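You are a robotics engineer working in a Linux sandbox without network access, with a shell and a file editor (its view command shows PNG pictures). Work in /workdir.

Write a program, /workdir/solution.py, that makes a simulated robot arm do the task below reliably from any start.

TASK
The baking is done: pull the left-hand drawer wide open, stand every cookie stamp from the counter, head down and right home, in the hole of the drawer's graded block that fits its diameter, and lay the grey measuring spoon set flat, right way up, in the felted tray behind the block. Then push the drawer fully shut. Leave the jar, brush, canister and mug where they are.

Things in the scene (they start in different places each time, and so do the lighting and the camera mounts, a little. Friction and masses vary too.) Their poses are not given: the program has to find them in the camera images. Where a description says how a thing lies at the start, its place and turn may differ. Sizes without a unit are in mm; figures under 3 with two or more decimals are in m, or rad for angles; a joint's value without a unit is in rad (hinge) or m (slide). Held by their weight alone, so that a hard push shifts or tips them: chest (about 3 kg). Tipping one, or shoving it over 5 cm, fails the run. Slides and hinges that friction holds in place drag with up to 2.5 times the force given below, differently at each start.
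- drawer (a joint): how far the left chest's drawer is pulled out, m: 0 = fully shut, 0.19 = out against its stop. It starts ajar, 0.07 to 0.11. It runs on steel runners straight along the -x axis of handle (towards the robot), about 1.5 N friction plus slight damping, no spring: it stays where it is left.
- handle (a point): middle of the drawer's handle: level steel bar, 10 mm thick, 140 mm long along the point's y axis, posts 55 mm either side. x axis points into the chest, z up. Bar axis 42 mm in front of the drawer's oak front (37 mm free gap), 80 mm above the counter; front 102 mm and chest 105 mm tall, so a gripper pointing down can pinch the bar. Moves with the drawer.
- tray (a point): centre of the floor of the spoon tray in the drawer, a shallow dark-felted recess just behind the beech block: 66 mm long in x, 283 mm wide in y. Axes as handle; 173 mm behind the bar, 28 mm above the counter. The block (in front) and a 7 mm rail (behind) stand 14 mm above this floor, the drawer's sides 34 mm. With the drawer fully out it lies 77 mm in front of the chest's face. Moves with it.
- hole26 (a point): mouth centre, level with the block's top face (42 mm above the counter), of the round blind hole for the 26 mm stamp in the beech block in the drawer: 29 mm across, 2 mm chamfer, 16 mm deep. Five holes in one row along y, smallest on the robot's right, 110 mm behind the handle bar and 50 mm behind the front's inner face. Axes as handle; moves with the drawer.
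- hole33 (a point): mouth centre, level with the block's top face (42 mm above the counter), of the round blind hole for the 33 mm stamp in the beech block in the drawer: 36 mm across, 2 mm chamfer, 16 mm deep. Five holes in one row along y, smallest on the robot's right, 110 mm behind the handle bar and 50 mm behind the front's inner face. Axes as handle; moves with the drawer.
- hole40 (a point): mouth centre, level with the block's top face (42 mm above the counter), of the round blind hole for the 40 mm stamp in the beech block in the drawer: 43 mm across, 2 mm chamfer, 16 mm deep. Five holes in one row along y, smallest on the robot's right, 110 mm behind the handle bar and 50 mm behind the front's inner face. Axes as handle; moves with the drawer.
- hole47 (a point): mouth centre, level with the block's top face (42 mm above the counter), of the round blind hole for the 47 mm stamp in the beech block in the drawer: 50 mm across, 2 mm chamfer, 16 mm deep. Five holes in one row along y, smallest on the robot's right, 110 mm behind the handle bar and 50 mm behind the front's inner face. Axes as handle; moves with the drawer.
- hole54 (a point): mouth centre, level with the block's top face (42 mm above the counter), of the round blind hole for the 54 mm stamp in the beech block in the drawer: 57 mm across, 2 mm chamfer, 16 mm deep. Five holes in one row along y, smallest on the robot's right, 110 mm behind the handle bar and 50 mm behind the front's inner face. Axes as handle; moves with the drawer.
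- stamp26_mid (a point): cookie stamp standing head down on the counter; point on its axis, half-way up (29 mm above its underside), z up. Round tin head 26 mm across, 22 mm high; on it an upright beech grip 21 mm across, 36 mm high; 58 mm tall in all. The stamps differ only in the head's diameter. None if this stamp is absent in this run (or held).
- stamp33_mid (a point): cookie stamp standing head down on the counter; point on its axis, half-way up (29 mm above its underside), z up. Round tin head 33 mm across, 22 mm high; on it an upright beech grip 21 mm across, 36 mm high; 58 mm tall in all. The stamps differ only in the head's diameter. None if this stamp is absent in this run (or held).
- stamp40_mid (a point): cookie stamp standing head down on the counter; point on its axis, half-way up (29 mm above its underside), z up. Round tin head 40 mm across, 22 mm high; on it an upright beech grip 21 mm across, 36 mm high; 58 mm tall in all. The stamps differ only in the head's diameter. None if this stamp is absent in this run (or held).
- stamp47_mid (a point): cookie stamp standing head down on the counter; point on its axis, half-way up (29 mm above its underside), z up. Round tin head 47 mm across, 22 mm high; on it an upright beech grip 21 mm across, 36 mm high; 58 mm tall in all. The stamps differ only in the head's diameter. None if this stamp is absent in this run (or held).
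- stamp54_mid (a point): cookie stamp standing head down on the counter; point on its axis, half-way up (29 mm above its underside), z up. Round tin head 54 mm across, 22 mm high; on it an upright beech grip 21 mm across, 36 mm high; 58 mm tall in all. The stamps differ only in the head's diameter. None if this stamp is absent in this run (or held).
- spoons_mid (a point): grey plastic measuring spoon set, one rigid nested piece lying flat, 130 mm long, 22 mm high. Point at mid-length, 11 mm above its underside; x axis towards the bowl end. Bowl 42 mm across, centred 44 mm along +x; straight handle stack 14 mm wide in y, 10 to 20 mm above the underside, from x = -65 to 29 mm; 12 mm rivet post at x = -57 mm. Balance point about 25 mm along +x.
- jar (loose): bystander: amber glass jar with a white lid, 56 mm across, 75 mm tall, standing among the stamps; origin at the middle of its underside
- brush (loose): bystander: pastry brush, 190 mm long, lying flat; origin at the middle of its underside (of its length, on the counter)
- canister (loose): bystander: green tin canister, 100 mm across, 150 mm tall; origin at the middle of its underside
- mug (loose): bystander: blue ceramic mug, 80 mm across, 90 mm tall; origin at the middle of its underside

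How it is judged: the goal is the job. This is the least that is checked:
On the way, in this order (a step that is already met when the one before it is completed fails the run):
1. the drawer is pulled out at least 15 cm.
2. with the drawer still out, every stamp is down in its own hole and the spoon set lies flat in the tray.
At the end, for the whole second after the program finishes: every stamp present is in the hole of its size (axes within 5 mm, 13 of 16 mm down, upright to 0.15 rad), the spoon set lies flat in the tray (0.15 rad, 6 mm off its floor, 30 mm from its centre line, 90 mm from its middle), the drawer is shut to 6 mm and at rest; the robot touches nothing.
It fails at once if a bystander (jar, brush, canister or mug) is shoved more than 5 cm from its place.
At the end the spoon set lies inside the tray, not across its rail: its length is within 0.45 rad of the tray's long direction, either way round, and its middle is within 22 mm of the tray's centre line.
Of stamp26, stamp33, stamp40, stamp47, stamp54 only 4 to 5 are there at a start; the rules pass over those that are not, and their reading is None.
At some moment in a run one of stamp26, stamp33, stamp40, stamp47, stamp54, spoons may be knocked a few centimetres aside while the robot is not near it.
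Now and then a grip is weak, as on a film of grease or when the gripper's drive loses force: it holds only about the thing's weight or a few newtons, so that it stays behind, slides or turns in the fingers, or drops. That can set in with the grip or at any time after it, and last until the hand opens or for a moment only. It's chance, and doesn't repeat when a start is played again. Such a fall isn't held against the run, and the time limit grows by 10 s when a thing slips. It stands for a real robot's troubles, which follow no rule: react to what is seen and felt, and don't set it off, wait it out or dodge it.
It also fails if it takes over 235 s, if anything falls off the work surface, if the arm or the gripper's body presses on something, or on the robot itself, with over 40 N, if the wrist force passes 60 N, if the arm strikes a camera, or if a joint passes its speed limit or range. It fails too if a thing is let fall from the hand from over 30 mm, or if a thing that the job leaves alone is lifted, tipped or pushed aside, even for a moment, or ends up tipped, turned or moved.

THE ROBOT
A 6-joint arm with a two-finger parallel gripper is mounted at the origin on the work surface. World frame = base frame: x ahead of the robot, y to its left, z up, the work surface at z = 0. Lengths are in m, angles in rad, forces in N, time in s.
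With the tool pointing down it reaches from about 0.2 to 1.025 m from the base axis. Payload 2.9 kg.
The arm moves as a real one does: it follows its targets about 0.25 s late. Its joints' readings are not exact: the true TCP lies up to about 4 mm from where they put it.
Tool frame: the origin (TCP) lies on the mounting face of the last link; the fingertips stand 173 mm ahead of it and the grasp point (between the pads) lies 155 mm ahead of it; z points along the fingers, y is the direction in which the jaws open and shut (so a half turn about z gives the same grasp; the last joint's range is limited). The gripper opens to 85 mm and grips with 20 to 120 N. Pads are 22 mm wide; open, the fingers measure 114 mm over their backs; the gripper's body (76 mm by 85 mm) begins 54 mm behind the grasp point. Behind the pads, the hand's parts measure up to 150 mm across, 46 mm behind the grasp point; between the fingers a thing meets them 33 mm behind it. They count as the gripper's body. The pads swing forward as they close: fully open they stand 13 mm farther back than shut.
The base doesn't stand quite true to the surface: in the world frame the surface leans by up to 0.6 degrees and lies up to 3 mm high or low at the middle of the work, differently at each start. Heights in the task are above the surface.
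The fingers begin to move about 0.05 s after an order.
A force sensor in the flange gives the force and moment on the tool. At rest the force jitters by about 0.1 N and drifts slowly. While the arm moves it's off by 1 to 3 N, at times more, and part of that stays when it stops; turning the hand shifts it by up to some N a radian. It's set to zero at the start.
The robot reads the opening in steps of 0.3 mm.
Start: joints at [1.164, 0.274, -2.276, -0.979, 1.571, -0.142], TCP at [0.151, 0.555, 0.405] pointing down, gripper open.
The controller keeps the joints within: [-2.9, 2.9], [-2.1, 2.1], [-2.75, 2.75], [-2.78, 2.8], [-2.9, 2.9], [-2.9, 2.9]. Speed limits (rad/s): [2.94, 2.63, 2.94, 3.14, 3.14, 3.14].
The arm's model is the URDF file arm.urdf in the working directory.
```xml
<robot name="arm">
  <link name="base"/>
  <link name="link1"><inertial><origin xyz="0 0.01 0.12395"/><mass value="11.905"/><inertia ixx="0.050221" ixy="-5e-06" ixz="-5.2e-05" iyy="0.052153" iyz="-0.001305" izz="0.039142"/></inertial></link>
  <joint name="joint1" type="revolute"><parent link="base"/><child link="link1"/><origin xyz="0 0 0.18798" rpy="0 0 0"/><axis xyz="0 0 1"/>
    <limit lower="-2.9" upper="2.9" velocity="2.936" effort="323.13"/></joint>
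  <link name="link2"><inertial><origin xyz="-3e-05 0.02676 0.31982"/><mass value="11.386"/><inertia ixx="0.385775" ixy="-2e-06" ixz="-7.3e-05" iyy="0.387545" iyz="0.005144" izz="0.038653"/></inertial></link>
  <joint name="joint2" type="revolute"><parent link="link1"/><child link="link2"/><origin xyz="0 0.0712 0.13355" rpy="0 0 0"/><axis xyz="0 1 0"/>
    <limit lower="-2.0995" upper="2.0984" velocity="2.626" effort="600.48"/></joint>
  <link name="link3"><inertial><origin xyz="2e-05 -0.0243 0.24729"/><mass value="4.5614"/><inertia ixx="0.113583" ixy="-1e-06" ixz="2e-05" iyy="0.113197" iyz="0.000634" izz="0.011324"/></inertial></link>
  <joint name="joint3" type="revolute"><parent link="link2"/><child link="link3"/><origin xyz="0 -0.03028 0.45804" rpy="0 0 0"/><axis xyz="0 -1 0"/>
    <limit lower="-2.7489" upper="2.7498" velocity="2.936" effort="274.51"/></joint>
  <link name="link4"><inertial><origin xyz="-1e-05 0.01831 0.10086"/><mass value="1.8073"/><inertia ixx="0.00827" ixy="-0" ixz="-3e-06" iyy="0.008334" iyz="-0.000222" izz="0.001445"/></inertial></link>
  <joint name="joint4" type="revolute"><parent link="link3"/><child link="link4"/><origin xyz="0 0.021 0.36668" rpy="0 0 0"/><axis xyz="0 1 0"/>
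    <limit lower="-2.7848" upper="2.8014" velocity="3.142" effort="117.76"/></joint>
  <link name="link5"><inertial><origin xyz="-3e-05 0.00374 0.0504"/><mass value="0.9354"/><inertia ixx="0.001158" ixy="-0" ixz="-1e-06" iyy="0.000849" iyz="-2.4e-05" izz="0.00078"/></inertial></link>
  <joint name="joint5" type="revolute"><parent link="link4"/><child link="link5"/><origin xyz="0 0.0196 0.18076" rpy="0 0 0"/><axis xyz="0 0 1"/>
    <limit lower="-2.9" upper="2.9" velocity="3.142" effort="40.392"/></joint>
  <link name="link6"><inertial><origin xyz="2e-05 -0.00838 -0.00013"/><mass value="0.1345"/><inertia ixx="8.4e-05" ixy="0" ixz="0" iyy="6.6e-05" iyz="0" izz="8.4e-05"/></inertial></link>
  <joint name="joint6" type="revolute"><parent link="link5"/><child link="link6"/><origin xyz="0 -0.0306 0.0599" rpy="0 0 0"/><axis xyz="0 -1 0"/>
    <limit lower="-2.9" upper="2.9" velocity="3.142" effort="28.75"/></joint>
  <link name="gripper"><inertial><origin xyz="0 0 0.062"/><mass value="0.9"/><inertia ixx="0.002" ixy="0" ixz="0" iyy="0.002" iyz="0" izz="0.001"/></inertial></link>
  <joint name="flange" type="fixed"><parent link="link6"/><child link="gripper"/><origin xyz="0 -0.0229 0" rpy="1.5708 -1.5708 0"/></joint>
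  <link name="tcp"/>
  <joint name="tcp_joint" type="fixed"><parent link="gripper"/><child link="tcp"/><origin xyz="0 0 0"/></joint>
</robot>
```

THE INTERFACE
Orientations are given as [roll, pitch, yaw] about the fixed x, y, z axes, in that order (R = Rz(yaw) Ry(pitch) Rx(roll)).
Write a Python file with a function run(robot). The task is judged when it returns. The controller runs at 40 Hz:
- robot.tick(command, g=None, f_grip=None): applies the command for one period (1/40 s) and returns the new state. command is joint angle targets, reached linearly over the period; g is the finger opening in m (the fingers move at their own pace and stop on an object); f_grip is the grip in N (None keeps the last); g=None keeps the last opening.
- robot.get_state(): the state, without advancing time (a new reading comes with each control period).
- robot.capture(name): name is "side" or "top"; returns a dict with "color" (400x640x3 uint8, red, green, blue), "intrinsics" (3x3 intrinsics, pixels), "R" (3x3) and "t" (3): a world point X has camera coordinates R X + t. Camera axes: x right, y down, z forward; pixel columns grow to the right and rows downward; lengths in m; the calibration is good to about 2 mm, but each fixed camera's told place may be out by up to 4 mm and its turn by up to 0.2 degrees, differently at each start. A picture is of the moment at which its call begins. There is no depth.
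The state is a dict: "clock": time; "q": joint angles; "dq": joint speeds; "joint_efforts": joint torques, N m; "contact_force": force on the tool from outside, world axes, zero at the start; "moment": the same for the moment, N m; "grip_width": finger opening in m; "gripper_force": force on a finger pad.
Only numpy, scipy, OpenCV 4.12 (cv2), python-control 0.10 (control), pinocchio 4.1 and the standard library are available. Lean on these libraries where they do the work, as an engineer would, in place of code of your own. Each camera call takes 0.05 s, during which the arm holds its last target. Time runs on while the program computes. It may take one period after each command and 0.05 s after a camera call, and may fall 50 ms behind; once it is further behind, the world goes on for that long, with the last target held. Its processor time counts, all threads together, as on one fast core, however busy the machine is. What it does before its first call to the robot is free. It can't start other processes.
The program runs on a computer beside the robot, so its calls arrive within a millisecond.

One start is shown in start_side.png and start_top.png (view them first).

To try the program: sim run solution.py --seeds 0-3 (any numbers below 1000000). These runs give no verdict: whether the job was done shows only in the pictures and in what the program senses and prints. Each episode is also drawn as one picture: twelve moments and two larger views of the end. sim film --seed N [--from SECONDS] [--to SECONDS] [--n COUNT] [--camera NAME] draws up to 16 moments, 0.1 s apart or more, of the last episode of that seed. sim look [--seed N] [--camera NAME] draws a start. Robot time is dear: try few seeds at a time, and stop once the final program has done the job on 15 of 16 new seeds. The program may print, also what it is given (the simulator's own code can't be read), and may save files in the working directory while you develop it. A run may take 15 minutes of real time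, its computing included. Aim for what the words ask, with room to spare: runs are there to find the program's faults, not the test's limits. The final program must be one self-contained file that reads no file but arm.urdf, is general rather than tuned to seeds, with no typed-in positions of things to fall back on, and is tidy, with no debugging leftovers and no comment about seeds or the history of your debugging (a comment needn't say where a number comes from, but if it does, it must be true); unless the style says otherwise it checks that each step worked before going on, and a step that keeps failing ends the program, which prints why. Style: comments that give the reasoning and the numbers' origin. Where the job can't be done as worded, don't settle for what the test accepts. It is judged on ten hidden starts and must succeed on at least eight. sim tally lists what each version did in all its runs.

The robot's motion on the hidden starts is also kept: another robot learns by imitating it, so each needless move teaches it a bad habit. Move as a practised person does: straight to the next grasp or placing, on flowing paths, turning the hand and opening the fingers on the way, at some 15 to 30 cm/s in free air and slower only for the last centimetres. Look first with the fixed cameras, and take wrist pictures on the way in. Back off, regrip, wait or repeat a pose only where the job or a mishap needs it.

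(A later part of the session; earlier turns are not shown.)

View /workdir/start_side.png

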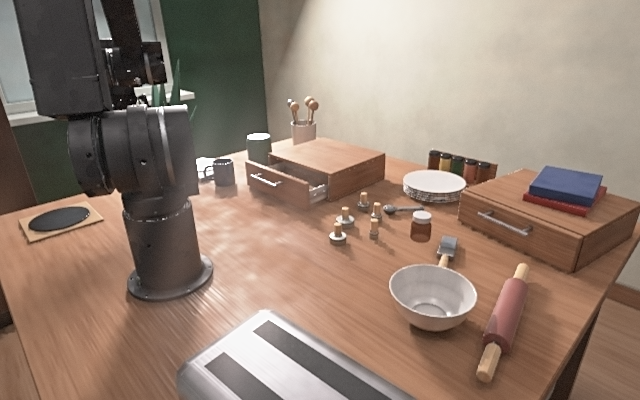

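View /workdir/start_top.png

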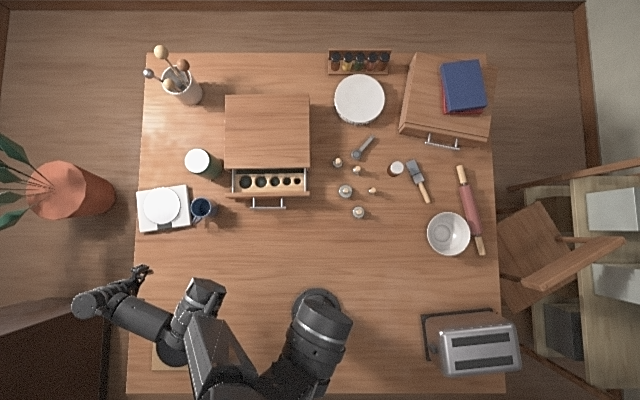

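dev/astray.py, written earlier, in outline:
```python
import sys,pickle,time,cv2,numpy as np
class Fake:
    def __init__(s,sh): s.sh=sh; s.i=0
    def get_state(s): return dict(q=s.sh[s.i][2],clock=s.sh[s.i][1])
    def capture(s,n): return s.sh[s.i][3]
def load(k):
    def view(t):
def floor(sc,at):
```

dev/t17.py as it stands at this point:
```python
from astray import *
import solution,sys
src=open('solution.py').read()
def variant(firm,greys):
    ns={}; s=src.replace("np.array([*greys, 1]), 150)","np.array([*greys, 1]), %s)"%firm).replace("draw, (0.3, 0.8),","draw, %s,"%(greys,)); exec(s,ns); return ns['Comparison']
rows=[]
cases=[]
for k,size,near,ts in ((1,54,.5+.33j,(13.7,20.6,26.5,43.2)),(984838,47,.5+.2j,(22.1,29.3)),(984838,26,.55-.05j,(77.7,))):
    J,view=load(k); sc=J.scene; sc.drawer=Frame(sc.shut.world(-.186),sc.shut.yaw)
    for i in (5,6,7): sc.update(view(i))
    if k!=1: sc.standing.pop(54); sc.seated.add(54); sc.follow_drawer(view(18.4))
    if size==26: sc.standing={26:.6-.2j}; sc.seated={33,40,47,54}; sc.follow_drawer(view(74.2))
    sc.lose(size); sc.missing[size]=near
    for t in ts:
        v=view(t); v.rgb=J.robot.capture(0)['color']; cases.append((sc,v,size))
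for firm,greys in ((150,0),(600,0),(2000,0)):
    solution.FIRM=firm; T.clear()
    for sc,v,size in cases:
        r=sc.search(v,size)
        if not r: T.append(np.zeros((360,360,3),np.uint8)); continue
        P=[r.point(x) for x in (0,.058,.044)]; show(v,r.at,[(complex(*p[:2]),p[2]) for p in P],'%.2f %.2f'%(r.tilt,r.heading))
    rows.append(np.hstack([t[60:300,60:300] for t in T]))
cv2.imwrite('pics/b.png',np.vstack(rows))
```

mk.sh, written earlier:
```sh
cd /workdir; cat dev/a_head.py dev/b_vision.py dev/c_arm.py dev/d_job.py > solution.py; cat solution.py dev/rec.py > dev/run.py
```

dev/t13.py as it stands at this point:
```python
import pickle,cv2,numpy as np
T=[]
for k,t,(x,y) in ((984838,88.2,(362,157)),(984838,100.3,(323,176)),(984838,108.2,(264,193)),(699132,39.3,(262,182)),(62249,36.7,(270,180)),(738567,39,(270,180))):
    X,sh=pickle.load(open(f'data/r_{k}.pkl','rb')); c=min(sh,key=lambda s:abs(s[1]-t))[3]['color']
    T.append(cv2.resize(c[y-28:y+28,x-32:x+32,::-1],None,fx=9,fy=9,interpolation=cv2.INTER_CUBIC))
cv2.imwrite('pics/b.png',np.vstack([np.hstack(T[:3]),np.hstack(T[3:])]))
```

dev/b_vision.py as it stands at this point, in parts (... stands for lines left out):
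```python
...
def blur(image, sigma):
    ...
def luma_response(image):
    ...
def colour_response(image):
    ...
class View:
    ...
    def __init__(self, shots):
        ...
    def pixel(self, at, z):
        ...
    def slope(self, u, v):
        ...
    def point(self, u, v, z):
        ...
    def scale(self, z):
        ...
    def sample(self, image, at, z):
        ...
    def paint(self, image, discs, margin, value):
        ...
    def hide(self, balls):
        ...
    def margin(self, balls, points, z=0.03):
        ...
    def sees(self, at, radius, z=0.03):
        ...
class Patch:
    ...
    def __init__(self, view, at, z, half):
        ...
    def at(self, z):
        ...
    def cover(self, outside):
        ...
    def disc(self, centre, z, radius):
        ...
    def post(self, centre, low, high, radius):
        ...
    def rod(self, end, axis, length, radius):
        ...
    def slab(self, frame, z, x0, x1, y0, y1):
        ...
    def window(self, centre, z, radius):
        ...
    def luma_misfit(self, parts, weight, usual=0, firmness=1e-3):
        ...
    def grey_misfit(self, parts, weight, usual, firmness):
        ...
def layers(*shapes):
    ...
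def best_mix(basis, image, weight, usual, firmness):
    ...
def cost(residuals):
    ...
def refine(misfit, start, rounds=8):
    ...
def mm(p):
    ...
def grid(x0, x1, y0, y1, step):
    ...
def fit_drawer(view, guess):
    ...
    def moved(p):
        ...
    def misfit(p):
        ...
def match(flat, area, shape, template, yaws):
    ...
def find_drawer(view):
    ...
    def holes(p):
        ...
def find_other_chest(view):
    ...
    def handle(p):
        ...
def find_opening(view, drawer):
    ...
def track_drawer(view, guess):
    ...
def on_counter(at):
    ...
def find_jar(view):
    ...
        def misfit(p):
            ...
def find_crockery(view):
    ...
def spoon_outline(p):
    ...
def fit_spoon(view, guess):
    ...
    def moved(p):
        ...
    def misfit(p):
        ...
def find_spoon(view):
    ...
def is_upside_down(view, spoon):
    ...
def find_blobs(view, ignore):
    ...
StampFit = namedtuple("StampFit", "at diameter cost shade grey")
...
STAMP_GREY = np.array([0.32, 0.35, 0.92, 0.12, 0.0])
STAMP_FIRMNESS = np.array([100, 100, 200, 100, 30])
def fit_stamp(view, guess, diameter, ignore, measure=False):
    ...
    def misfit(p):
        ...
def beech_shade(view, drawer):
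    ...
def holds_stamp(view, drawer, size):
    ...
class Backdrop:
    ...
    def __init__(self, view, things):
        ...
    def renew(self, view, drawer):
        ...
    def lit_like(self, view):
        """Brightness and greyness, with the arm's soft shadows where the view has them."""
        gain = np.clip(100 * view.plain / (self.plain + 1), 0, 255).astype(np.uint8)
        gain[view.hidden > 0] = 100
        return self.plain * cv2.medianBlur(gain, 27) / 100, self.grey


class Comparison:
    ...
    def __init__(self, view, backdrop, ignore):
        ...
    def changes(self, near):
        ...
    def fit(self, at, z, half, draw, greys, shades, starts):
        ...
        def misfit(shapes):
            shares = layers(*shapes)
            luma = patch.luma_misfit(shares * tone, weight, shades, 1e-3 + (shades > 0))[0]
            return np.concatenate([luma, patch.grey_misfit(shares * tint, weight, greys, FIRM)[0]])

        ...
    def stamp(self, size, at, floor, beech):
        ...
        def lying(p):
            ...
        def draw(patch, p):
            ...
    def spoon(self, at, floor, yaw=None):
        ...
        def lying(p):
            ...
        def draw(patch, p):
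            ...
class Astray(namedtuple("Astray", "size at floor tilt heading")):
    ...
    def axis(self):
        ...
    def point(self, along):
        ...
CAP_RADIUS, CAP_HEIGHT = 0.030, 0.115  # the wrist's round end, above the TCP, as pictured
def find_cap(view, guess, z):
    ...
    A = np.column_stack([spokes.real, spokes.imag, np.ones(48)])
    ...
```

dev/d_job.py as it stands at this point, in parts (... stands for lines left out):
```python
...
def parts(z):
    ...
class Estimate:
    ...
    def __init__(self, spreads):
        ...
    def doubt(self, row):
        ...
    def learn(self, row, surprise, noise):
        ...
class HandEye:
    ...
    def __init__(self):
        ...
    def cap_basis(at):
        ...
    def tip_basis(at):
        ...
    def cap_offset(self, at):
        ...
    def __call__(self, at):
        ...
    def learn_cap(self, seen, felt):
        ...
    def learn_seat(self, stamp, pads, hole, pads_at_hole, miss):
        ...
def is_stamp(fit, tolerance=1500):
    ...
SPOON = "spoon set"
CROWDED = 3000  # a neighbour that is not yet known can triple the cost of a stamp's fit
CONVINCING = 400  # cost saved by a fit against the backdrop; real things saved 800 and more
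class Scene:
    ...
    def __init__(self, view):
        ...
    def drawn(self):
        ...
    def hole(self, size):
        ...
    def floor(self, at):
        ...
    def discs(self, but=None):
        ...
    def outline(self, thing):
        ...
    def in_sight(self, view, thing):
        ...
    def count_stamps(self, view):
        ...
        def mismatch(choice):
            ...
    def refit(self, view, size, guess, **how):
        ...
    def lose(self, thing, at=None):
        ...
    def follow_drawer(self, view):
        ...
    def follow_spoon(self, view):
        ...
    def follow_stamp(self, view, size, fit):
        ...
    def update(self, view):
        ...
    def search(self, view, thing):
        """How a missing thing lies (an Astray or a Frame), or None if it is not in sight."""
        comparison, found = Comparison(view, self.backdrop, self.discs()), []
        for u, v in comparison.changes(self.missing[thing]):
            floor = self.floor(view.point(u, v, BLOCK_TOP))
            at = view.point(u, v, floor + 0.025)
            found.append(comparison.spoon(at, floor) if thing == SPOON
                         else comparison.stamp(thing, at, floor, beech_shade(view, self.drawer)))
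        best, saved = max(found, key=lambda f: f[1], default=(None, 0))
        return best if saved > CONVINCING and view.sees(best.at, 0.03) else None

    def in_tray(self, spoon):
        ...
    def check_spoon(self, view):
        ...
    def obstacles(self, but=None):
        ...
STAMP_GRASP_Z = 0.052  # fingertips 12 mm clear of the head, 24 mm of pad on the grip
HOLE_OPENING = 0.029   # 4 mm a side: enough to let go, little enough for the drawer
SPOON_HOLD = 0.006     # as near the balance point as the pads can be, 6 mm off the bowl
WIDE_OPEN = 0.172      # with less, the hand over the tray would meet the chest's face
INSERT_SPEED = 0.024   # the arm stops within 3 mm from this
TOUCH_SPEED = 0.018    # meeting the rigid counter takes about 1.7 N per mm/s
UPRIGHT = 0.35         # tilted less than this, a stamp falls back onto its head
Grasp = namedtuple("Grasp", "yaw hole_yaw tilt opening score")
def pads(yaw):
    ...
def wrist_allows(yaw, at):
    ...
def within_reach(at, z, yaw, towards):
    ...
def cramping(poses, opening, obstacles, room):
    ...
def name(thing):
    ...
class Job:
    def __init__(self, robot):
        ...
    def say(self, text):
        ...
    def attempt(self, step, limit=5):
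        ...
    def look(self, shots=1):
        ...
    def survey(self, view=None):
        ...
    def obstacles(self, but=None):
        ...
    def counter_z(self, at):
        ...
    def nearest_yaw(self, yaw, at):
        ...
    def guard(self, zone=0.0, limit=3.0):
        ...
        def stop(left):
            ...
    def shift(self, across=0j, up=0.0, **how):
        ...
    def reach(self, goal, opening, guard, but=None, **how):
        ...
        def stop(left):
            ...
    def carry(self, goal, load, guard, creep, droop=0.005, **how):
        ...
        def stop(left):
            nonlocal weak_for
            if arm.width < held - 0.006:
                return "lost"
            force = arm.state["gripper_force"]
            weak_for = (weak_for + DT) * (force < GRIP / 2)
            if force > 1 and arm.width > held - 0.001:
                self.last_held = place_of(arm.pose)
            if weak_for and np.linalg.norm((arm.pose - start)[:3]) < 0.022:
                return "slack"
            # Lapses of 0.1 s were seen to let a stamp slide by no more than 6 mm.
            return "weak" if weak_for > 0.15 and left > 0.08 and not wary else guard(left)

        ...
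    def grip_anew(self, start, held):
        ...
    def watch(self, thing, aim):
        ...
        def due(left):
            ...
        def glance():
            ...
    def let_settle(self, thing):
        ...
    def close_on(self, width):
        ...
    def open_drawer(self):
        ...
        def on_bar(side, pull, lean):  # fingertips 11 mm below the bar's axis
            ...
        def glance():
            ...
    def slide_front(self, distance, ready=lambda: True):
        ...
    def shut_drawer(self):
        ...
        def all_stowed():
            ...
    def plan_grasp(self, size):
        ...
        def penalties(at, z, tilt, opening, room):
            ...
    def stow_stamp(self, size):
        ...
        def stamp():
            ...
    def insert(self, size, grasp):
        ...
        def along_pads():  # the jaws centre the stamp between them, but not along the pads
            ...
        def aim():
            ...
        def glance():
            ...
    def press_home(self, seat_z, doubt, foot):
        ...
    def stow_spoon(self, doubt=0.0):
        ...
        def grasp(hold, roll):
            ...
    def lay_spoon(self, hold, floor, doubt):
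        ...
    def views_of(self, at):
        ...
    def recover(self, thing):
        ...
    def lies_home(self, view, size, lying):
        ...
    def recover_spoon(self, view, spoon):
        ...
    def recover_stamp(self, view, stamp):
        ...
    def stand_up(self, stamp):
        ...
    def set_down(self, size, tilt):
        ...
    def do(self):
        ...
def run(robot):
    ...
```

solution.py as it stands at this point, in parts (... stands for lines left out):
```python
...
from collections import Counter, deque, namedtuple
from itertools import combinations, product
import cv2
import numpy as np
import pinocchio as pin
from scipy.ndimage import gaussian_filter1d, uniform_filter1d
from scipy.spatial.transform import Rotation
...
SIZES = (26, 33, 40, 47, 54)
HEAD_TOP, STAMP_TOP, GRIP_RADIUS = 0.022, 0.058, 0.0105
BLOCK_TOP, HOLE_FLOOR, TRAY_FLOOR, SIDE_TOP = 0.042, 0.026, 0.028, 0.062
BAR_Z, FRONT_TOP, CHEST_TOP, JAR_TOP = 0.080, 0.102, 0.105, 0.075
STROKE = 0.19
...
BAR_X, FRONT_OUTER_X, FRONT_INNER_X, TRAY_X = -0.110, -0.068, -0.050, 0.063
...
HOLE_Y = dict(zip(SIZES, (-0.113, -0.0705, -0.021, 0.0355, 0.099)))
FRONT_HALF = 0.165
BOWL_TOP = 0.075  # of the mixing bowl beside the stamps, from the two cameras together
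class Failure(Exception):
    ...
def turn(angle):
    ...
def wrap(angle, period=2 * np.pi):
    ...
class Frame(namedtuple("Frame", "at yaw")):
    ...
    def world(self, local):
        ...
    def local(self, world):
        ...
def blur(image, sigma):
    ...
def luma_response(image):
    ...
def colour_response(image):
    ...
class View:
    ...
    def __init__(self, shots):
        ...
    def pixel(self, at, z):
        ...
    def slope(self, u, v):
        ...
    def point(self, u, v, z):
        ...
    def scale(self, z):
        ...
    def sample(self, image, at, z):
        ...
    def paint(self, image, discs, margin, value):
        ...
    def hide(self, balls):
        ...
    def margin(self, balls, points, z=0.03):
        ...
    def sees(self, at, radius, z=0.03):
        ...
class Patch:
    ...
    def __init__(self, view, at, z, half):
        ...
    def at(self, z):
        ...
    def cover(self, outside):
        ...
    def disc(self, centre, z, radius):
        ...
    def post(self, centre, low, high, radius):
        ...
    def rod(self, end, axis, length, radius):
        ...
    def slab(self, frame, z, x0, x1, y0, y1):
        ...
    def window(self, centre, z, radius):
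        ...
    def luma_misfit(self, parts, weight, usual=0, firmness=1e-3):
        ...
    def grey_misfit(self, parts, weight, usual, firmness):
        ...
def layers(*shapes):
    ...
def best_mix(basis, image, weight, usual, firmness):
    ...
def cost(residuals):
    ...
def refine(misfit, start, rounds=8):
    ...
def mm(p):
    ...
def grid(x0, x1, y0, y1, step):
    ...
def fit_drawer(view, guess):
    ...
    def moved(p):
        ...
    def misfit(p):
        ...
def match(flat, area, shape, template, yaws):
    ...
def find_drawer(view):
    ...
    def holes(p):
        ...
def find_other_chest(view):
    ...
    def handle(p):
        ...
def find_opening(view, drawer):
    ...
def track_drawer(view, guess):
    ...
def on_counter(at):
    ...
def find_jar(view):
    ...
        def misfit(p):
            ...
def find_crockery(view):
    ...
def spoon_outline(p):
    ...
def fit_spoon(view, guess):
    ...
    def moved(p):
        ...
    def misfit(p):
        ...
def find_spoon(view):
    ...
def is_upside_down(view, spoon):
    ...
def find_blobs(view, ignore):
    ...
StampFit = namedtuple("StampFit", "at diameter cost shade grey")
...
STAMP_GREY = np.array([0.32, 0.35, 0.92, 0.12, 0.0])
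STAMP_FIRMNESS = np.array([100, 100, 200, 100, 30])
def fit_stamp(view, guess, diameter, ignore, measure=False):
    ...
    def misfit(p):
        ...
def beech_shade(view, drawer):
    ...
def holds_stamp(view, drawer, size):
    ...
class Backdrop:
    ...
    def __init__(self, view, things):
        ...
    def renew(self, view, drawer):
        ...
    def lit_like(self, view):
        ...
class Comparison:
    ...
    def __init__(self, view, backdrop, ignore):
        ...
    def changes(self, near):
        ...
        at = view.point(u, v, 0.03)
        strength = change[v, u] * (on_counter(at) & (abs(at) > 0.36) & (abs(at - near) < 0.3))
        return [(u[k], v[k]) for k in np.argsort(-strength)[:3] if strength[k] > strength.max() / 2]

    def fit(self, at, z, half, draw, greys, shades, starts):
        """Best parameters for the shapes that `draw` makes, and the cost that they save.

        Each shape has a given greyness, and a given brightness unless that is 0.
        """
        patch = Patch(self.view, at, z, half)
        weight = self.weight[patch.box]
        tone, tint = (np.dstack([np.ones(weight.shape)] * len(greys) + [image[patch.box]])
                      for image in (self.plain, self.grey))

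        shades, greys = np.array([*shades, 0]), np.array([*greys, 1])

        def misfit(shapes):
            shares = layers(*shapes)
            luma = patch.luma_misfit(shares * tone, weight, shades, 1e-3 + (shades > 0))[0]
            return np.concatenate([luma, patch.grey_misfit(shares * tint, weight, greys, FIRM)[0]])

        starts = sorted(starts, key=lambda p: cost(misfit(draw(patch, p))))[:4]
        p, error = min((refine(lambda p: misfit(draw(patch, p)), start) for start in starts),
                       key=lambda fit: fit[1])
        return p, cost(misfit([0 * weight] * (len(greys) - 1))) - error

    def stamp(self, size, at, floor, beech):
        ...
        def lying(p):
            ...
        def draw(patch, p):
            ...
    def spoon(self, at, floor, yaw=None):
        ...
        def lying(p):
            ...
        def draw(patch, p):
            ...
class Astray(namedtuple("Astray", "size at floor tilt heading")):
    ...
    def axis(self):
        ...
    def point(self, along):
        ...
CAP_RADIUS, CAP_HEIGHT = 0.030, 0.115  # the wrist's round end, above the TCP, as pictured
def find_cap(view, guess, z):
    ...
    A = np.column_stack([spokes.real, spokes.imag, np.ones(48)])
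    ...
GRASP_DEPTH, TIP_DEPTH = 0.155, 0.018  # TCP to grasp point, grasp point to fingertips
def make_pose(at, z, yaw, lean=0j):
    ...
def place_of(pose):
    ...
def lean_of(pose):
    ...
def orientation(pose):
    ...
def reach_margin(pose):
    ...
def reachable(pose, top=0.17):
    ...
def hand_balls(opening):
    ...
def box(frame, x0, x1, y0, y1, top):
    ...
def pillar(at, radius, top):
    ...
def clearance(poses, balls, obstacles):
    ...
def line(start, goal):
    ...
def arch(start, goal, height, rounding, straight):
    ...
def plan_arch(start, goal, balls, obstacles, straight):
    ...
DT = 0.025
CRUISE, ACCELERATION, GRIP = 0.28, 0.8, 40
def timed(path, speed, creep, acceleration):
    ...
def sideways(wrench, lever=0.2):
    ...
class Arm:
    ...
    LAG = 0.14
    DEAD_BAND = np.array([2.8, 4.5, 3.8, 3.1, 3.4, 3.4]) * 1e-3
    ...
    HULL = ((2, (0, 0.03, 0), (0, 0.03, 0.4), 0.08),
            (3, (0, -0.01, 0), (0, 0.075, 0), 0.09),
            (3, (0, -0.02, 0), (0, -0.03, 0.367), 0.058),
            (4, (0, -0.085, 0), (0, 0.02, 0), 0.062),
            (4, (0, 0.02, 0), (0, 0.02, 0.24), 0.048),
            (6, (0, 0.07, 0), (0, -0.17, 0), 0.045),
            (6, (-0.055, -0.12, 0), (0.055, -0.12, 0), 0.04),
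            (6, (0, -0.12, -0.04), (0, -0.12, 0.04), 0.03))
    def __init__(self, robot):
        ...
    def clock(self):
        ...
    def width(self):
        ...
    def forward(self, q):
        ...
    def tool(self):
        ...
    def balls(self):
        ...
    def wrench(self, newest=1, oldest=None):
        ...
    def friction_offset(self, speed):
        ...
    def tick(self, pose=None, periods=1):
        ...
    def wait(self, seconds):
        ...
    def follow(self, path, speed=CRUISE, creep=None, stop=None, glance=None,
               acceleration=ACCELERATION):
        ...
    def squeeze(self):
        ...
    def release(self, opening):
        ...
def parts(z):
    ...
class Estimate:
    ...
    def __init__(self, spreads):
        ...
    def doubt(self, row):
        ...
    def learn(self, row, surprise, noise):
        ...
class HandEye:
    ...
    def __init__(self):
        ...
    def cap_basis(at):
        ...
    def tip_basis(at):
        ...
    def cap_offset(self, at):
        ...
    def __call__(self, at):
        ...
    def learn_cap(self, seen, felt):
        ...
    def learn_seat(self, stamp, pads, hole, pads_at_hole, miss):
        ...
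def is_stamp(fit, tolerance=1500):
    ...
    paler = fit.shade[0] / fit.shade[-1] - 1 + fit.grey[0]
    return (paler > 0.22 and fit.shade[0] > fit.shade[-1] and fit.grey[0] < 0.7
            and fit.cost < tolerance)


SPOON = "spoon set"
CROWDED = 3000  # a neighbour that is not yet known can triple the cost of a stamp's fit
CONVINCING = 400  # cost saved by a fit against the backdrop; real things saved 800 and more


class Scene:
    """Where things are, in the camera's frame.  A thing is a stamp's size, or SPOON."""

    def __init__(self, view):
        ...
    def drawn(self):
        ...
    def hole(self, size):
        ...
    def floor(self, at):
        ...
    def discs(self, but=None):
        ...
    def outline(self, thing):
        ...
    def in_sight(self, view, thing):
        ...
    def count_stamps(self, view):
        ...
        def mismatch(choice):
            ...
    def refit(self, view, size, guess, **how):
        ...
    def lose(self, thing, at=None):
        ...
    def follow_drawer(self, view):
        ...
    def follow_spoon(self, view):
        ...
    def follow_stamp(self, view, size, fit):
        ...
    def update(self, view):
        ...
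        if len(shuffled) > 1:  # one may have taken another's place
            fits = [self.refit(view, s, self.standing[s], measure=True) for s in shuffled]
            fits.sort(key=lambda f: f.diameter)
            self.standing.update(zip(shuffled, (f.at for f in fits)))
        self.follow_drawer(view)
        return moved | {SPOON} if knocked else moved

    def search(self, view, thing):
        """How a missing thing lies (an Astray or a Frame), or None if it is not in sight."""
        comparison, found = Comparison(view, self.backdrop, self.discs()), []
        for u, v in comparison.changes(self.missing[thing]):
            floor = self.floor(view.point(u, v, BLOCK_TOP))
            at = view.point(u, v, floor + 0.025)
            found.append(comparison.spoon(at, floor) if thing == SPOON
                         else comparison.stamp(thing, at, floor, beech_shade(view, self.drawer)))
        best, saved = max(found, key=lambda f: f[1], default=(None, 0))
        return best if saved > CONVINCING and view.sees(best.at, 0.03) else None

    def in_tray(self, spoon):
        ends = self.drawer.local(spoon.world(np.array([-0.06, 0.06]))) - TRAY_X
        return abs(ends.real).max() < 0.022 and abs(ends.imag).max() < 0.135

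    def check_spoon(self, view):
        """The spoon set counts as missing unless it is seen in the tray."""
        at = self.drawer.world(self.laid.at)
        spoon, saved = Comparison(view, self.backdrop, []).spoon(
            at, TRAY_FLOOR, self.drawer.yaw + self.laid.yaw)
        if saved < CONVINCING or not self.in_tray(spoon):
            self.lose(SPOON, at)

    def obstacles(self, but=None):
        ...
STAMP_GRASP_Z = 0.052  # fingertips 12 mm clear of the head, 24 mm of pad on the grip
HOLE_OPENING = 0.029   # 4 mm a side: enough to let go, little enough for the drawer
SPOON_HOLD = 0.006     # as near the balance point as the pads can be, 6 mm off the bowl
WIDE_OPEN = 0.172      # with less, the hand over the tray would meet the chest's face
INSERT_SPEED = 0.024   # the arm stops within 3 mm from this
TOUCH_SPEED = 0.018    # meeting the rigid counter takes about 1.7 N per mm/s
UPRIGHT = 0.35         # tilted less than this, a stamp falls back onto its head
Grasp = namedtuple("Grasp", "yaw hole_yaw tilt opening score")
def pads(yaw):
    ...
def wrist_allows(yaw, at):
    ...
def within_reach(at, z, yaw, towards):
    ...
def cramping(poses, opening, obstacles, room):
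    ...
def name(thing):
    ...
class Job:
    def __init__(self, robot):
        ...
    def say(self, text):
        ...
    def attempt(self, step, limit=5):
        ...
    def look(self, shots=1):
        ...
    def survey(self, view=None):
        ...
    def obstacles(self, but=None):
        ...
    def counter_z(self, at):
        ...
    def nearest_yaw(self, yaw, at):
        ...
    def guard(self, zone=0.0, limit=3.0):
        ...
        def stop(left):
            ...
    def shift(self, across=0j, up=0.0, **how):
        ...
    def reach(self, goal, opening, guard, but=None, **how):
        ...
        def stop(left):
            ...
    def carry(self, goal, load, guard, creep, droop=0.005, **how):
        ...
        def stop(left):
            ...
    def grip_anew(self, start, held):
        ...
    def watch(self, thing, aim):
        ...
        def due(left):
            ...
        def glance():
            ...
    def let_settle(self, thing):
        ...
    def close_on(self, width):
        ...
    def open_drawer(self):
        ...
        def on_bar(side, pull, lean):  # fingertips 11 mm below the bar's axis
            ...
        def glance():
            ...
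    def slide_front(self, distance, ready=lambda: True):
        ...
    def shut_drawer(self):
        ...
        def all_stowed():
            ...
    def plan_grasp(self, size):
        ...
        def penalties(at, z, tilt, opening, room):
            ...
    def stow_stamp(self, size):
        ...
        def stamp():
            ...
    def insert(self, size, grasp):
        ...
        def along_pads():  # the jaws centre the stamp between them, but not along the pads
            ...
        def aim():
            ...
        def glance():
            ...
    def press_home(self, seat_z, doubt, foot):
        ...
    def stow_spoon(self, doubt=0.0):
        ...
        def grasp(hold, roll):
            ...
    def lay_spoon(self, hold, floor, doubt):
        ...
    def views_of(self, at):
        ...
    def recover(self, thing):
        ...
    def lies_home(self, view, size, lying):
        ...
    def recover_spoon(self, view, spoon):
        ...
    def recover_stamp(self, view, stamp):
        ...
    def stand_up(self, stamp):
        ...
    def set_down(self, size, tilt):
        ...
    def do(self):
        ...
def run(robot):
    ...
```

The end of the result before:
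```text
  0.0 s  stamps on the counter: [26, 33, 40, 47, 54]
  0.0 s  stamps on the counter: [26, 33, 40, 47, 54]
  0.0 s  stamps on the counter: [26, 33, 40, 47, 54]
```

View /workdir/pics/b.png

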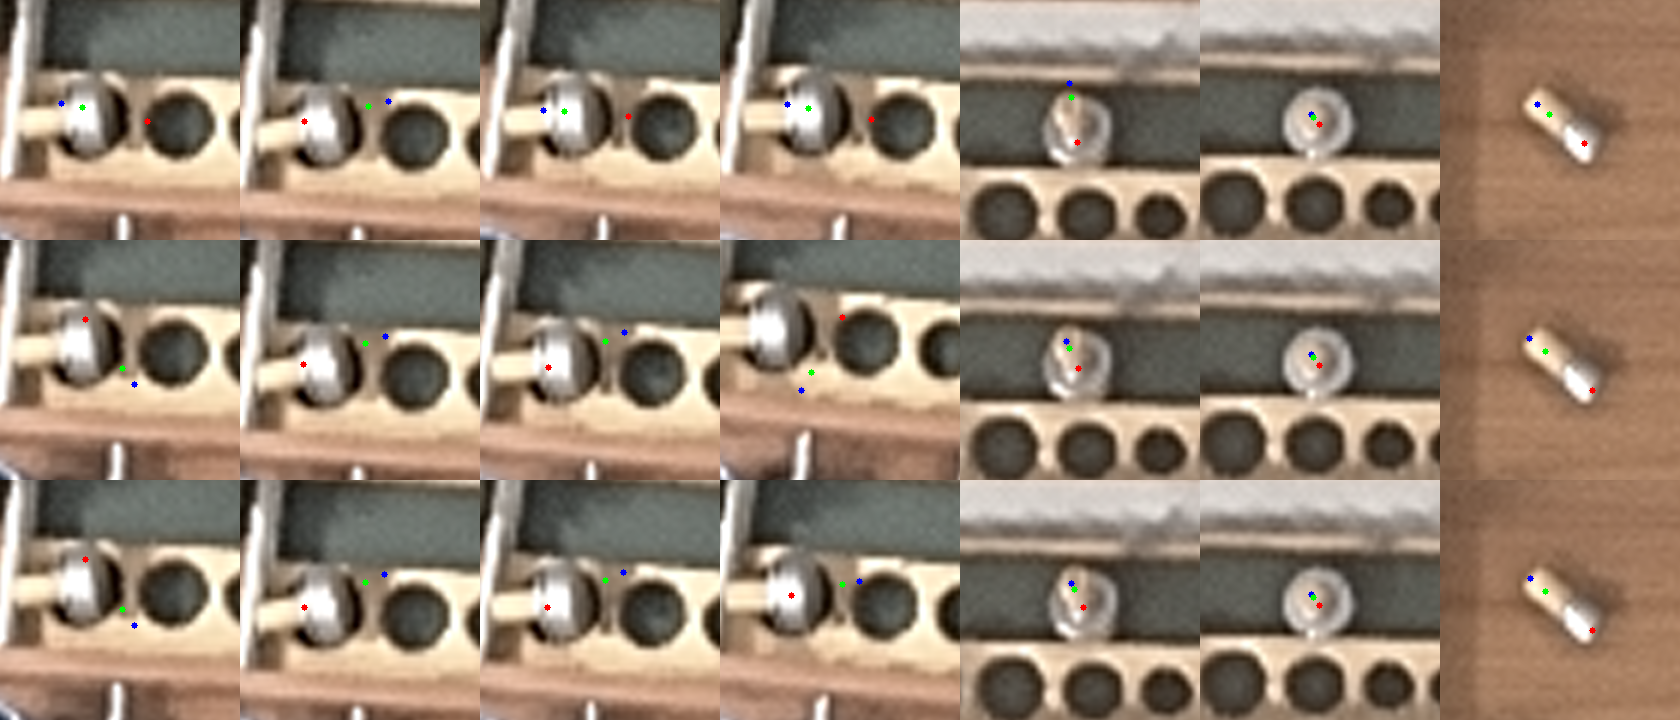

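```bash
cd /workdir && cat > dev/t18.py <<'EOF'
from astray import *
import solution
J,view=load(1); sc=J.scene; sc.drawer=Frame(sc.shut.world(-.186),sc.shut.yaw)
for i in (5,6,7): sc.update(view(i))
sc.lose(54); v=view(26.5); C=Comparison(v,sc.backdrop,sc.discs()); print(C.changes(.5+.33j),beech_shade(v,sc.drawer))
u,w=v.pixel(.5+.36j,.06).astype(int); b=np.s_[w-25:w+25,u-25:u+25]; print(u,w)
cv2.imwrite('pics/b.png',cv2.resize(np.hstack([v.plain[b],C.plain[b],v.grey[b]*200,C.grey[b]*200,C.weight[b]*200.]).clip(0,255).astype(np.uint8),None,fx=7,fy=7,interpolation=0))
for u,w in C.changes(.5+.33j): print(v.point(u,w,.067), C.stamp(54,v.point(u,w,.067),.042,200))
for at in (.495+.37j,.495+.38j): print(C.stamp(54,at,.042,200))
EOF
OMP_NUM_THREADS=1 python3 dev/t18.py
```

View /workdir/pics/b.png

```text
  0.0 s  stamps on the counter: [26, 33, 40, 47, 54]
[(np.int64(229), np.int64(192)), (np.int64(237), np.int64(214)), (np.int64(281), np.int64(197))] 178.92648
232 190
(0.49248615664919937+0.3703047790467883j) (Astray(size=54, at=np.complex128(0.5011709919007298+0.34467581667127856j), floor=0.042, tilt=1.442843699617817, heading=np.float64(-1.1387915635853822)), np.float64(1538.6300608729143))
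(0.4039943214099231+0.3313792512058713j) (Astray(size=54, at=np.complex128(0.3905768054087579+0.3410816212892932j), floor=0.042, tilt=1.3624710411478407, heading=np.float64(2.0625207142579036)), np.float64(234.73176505165975))
(0.47743847950088236+0.15799369656043835j) (Astray(size=54, at=np.complex128(0.4734478111035822+0.14079209891870026j), floor=0.042, tilt=1.5707963267948966, heading=np.float64(1.5241965616951407)), np.float64(639.8711852884899))
(Astray(size=54, at=(0.5011963896209427+0.3446878528486066j), floor=0.042, tilt=1.4568134179074148, heading=np.float64(-1.1878033075575434)), np.float64(1532.4798162732077))
(Astray(size=54, at=(0.4996184511705774+0.38509188979318876j), floor=0.042, tilt=1.2849588332961304, heading=np.float64(1.5062288308750098)), np.float64(1182.4231724062174))
```

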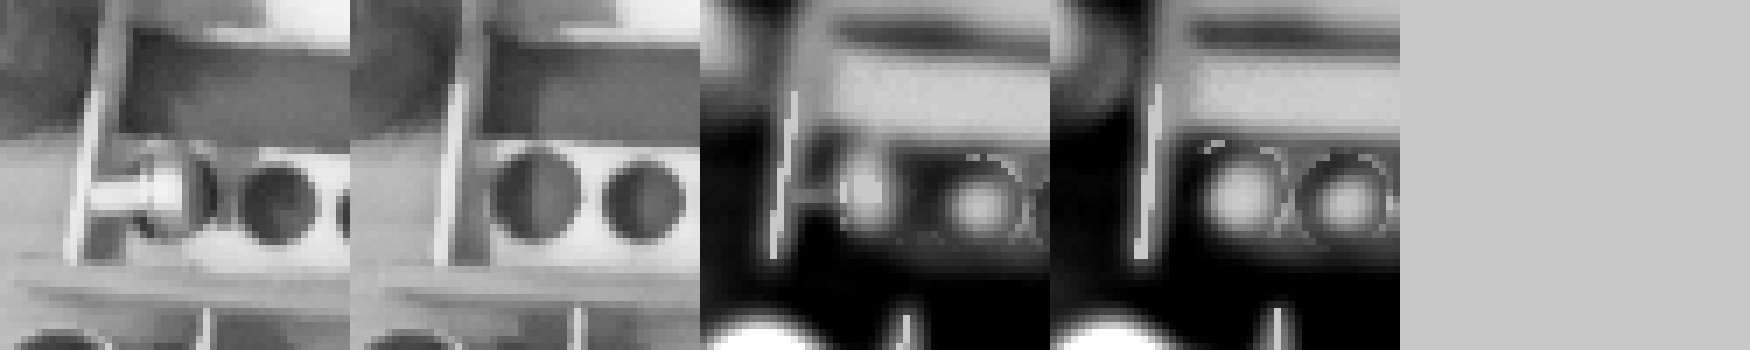

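```bash
cd /workdir && python3 - <<'EOF'
def R(a,b):
    global s
    assert a in s,a
    s=s.replace(a,b)
p='dev/b_vision.py'; s=open(p).read()
R('''        """Brightness and greyness, with the arm's soft shadows where the view has them."""''','''        """Brightness and greyness, in the view's light; what is merely darker is shadow."""''')
R('''        return self.plain * cv2.medianBlur(gain, 27) / 100, self.grey
''','''        lit = self.plain * cv2.medianBlur(gain, 27) / 100
        return np.where((view.plain < lit) & (view.grey < self.grey + 0.25), view.plain, lit), self.grey
''')
R("1e-3 + (shades > 0)","1e-3 + 3 * (shades > 0)")
open(p,'w').write(s)
EOF
sh dev/mk.sh; OMP_NUM_THREADS=1 python3 dev/t17.py
```

View /workdir/pics/b.png

```text
  0.0 s  stamps on the counter: [26, 33, 40, 47, 54]
  0.0 s  stamps on the counter: [26, 33, 40, 47, 54]
  0.0 s  stamps on the counter: [26, 33, 40, 47, 54]
```

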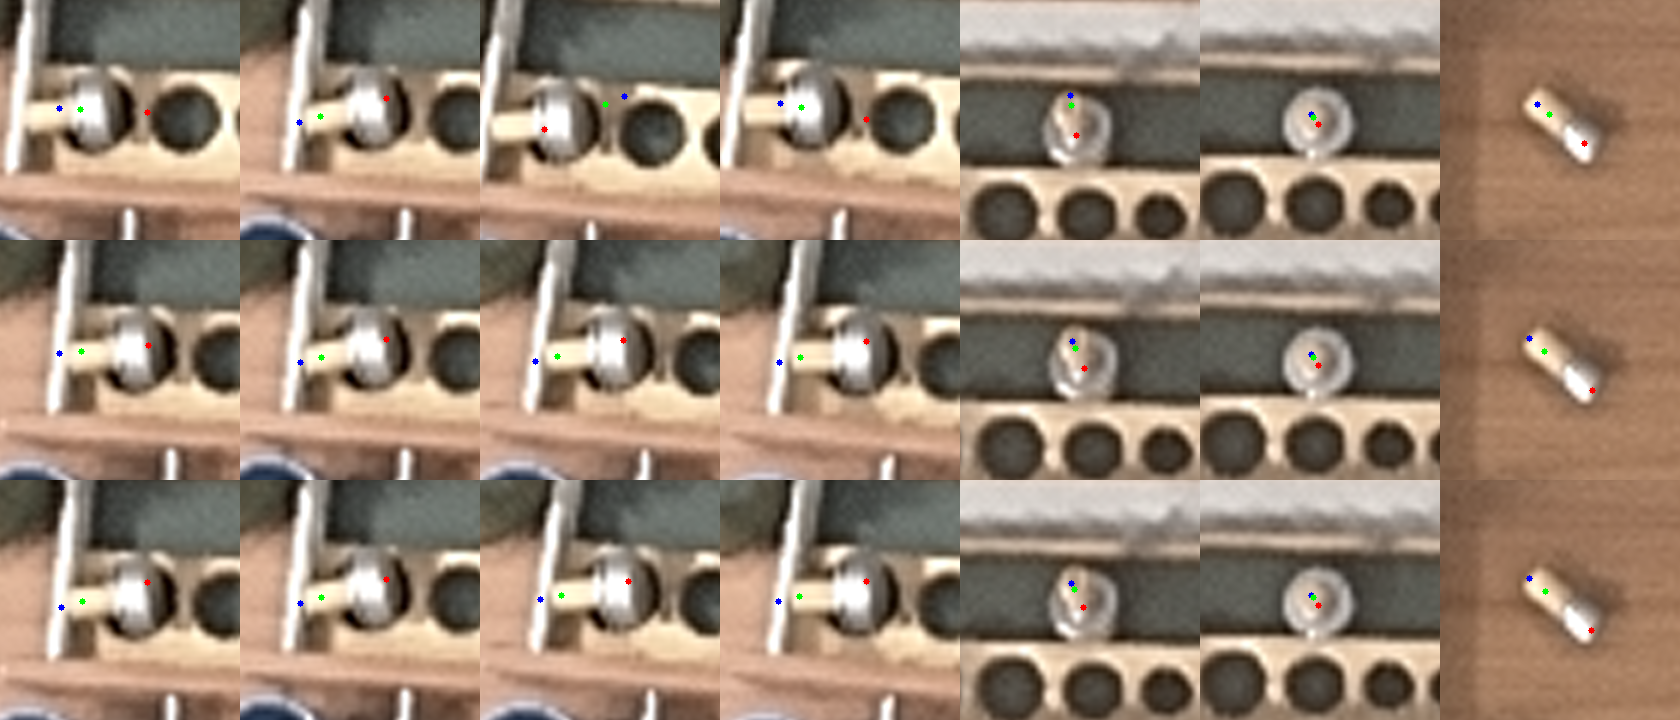

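```bash
cd /workdir && python3 - <<'EOF'
def R(a,b):
    global s
    assert a in s,a
    s=s.replace(a,b)
p='dev/b_vision.py'; s=open(p).read()
R("FIRM=2000\n",""); R("greys, FIRM)","greys, 1000)")
R('''        return np.where((view.plain < lit) & (view.grey < self.grey + 0.25), view.plain, lit), self.grey
''','''        shadow = (view.plain < lit) & (view.grey < self.grey + 0.25)
        return np.where(shadow, view.plain, lit), self.grey
''')
open(p,'w').write(s)
p='dev/d_job.py'; s=open(p).read()
R('''            if weak_for and np.linalg.norm((arm.pose - start)[:3]) < 0.022:
                return "slack"
''','''            if left > 0.08 and np.linalg.norm((arm.pose - start)[:3]) < 0.022:
                return weak_for and "slack"  # going straight up, it can meet nothing
''')
R('''            found.append(comparison.spoon(at, floor) if thing == SPOON
                         else comparison.stamp(thing, at, floor, beech_shade(view, self.drawer)))''','''            found.append(comparison.spoon(at, floor) if thing == SPOON else
                         comparison.stamp(thing, at, floor, beech_shade(view, self.drawer)))''')
open(p,'w').write(s)
EOF
sh dev/mk.sh; cat > dev/t19.py <<'EOF'
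from astray import *
for k in (1655,738567,62249,699132,984838,646489,897454,713340,798363):
    X,sh=pickle.load(open(f'data/r_{k}.pkl','rb')); J,view=load(k); sc=J.scene; sc.drawer=Frame(sc.shut.world(-.186),sc.shut.yaw)
    v=view(5); out=[]
    for s in list(sc.standing):
        at=sc.standing.pop(s); C=Comparison(v,sc.backdrop,sc.discs()); r,sv=C.stamp(s,at+.004,0,beech_shade(v,sc.drawer)); sc.standing[s]=at; out.append('%d: %.0fmm %.2f %d'%(s,abs(r.at-at)*1e3,r.tilt,sv))
    sc.seated={1}; sc.holes=0
    for i in range(5,len(sh)-1):
        v=view(i); f=track_drawer(v,sc.drawer)
        if f: sc.drawer=f; sc.backdrop.renew(v,f)
    v=view(len(sh)-1); sc.drawer=track_drawer(v,sc.drawer) or sc.drawer
    t0=time.process_time(); res=[Comparison(v,sc.backdrop,[]).spoon(sc.drawer.world(TRAY_X),TRAY_FLOOR,sc.drawer.yaw+y) for y in (np.pi/2,-np.pi/2)]
    r,sv=max(res,key=lambda a:a[1]); print(k,out,'| spoon',round(sv),sc.in_tray(r),'%.3fs'%((time.process_time()-t0)/2))
EOF
OMP_NUM_THREADS=1 python3 dev/t19.py | grep -v "stamps on"
```

```text
1655 ['33: 1mm 0.12 835', '40: 2mm 0.07 2955', '47: 3mm 0.05 3225', '54: 1mm 0.03 4227'] | spoon 833 True 0.027s
738567 ['26: 5mm 0.23 483', '33: 1mm 0.11 810', '40: 1mm 0.08 2322', '54: 3mm 0.03 5195'] | spoon 1056 True 0.032s
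62249 ['26: 0mm 0.18 641', '33: 6mm 0.11 576', '40: 2mm 0.08 2705', '54: 2mm 0.05 4425'] | spoon 911 True 0.022s
699132 ['26: 3mm 0.12 1139', '33: 2mm 0.02 1791', '47: 3mm 0.02 3623', '54: 2mm 0.05 4787'] | spoon 1061 True 0.020s
984838 ['26: 1mm 0.10 1324', '33: 1mm 0.12 1249', '40: 2mm 0.04 2064', '47: 2mm 0.05 3527', '54: 3mm 0.02 4615'] | spoon 887 True 0.029s
646489 ['26: 3mm 0.20 786', '33: 1mm 0.05 1567', '40: 5mm 0.26 2682', '54: 3mm 0.06 4793'] | spoon 1128 True 0.024s
897454 ['26: 3mm 0.02 1394', '33: 3mm 0.07 1904', '47: 4mm 0.23 3676', '54: 5mm 0.26 4680'] | spoon 784 True 0.051s
713340 ['33: 1mm 0.10 1803', '40: 4mm 0.08 3043', '47: 5mm 0.18 3978', '54: 2mm 0.02 4939'] | spoon 1170 True 0.036s
798363 ['26: 1mm 0.14 918', '33: 1mm 0.10 1929', '47: 1mm 0.04 3858', '54: 2mm 0.08 5940'] | spoon 52 True 0.038s
```

```bash
cd /workdir && cat > dev/t20.py <<'EOF'
from astray import *
k=798363
X,sh=pickle.load(open(f'data/r_{k}.pkl','rb')); J,view=load(k); sc=J.scene; sc.drawer=Frame(sc.shut.world(-.186),sc.shut.yaw)
for i in range(5,len(sh)-1):
    v=view(i); f=track_drawer(v,sc.drawer)
    if f: sc.drawer=f; sc.backdrop.renew(v,f)
v=view(len(sh)-1); C=Comparison(v,sc.backdrop,[]); print([round(s[1],1) for s in sh[-4:]])
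for y in (1.57,-1.57): print(C.spoon(sc.drawer.world(TRAY_X),TRAY_FLOOR,sc.drawer.yaw+y),sc.drawer.world(TRAY_X))
u,w=v.pixel(sc.drawer.world(TRAY_X),.04).astype(int); b=np.s_[w-25:w+25,u-25:u+25]
cv2.imwrite('pics/b.png',cv2.resize(np.hstack([v.plain[b],C.plain[b],v.grey[b]*200,C.grey[b]*200,C.weight[b]*200.]).clip(0,255).astype(np.uint8),None,fx=7,fy=7,interpolation=0))
print(v.grey[w-2:w+3,u-8:u+9:2].round(2))
EOF
OMP_NUM_THREADS=1 python3 dev/t20.py
```

View /workdir/pics/b.png

```text
  0.0 s  stamps on the counter: [26, 33, 47, 54]
[37.6, 38.7, 40.2, 45.4]
(Frame(at=np.complex128(0.5999337989278586+0.1691870266832142j), yaw=np.float64(1.5446539752382191)), np.float64(-645.9855911388131)) (0.5979095184137291+0.16616886199857242j)
(Frame(at=np.complex128(0.6003811825889817+0.1675877853898914j), yaw=np.float64(-1.6122901407284753)), np.float64(68.8764655048426)) (0.5979095184137291+0.16616886199857242j)
[[0.81 0.81 0.8  0.8  0.81 0.79 0.8  0.83 0.84]
 [0.81 0.81 0.82 0.82 0.83 0.81 0.82 0.85 0.87]
 [0.82 0.82 0.83 0.83 0.82 0.82 0.81 0.85 0.88]
 [0.82 0.81 0.82 0.82 0.82 0.81 0.82 0.83 0.87]
 [0.81 0.81 0.81 0.8  0.79 0.81 0.8  0.82 0.86]]
```

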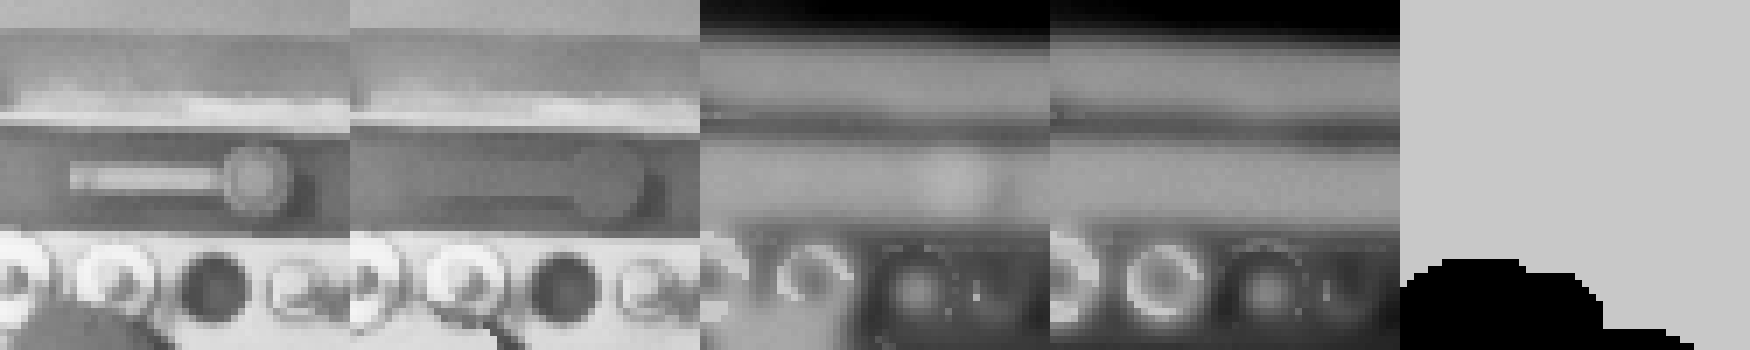

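```bash
cd /workdir && python3 - <<'EOF'
def R(a,b):
    global s
    assert a in s,a
    s=s.replace(a,b)
def B(a,b,new):
    global s
    i=s.index(a); j=s.index(b,i); s=s[:i]+new+s[j:]
p='dev/b_vision.py'; s=open(p).read()
R('''        Each shape has a given greyness, and a given brightness unless that is 0.
''','''        Each shape has a given greyness, and a given brightness unless that is 0.  Two
        shapes are held firmly to their greyness, or each could pass for the other.
''')
R('''        shades, greys = np.array([*shades, 0]), np.array([*greys, 1])
''','''        firm = 1000 if len(greys) > 1 else 60
        shades, greys = np.array([*shades, 0]), np.array([*greys, 1])
''')
R("greys, 1000)","greys, firm)")
open(p,'w').write(s)
p='dev/d_job.py'; s=open(p).read()
B("    def search(","    def in_tray",'''    def search(self, view, thing):
        """How a missing thing lies (an Astray or a Frame), or None if it is not in sight."""
        comparison, lost, found = Comparison(view, self.backdrop, self.discs()), self.missing[thing], []
        for u, v in [view.pixel(lost, 0.025), *comparison.changes(lost)]:
            floor = self.floor(view.point(u, v, BLOCK_TOP))
            at = view.point(u, v, floor + 0.025)
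            found.append(comparison.spoon(at, floor) if thing == SPOON else
                         comparison.stamp(thing, at, floor, beech_shade(view, self.drawer)))
        best, saved = max(found, key=lambda f: f[1])
        if not view.sees(best.at, 0.03):
            return None
        if thing != SPOON and best.floor == 0 and best.tilt < 0.7:  # then a finer model applies
            fit = self.refit(view, thing, best.at)
            if is_stamp(fit):
                return best._replace(at=fit.at, tilt=0)
        return best if saved > CONVINCING else None

''')
R('''        comparison, lost, found = Comparison(view, self.backdrop, self.discs()), self.missing[thing], []
''','''        comparison = Comparison(view, self.backdrop, self.discs())
        lost, found = self.missing[thing], []
''')
R("CONVINCING = 400  # cost saved by a fit against the backdrop; real things saved 800 and more","CONVINCING = 350  # cost saved by a fit to the backdrop: half the least seen for the spoon set")
open(p,'w').write(s)
EOF
sh dev/mk.sh; OMP_NUM_THREADS=1 python3 dev/t19.py | grep -v "stamps on" | cut -d'|' -f2; awk 'length>100{print FILENAME": "FNR": "length}' solution.py; (cat dev/run.py dev/drop.py; echo "_DROPS=[.93,None,.8,None,None,.55]") > dev/run2.py; sim run dev/run2.py --seeds 7
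```

```text
 spoon 966 True 0.052s
 spoon 1305 True 0.027s
 spoon 844 True 0.041s
 spoon 1079 True 0.047s
 spoon 909 True 0.045s
 spoon 1143 True 0.056s
 spoon 855 True 0.053s
 spoon 1307 True 0.054s
 spoon 777 True 0.032s
seed 7: ran (45.18 s, 1.43 s of it while the program computed)
  peaks (forces smoothed over 0.04 s; joint_speed as a share of its limit): {'wrist_N': 11.48, 'joint_speed': 0.44}
  printed:
      0.0 s  stamps on the counter: [26, 33, 40, 47, 54]
      4.5 s  handle drawn out to 187 mm
       (dropped at [0.501 0.318 0.143] )
     11.7 s  the 54 mm stamp slipped from the fingers
            search 54 [5.400e+01+0.j    4.770e-01+0.372j 4.200e-02+0.j    1.378e+00+0.j
     2.424e+00+0.j   ]
     13.7 s  found the 54 mm stamp
            search 54 [5.400e+01+0.j    4.780e-01+0.375j 4.200e-02+0.j    1.422e+00+0.j
     2.346e+00+0.j   ]
     18.9 s  found the 54 mm stamp
            search 54 [5.400e+01+0.j    4.800e-01+0.376j 4.200e-02+0.j    1.486e+00+0.j
     2.271e+00+0.j   ]
     23.8 s  found the 54 mm stamp
            search 54 [5.400e+01+0.j    4.760e-01+0.375j 4.200e-02+0.j    1.490e+00+0.j
     2.267e+00+0.j   ]
     28.7 s  found the 54 mm stamp
            search 54 [5.400e+01+0.j    4.780e-01+0.376j 4.200e-02+0.j    1.571e+00+0.j
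     2.461e+00+0.j   ]
     33.5 s  found the 54 mm stamp
            search 54 [5.400e+01+0.j    4.770e-01+0.375j 4.200e-02+0.j    1.571e+00+0.j
     2.434e+00+0.j   ]
     39.7 s  found the 54 mm stamp
    Stopped: 6 tries were not enough to recover the 54 mm stamp
    rec 485261
seed 7 drawn, picture: /workdir/pics/film_55_7.png
1 run
```

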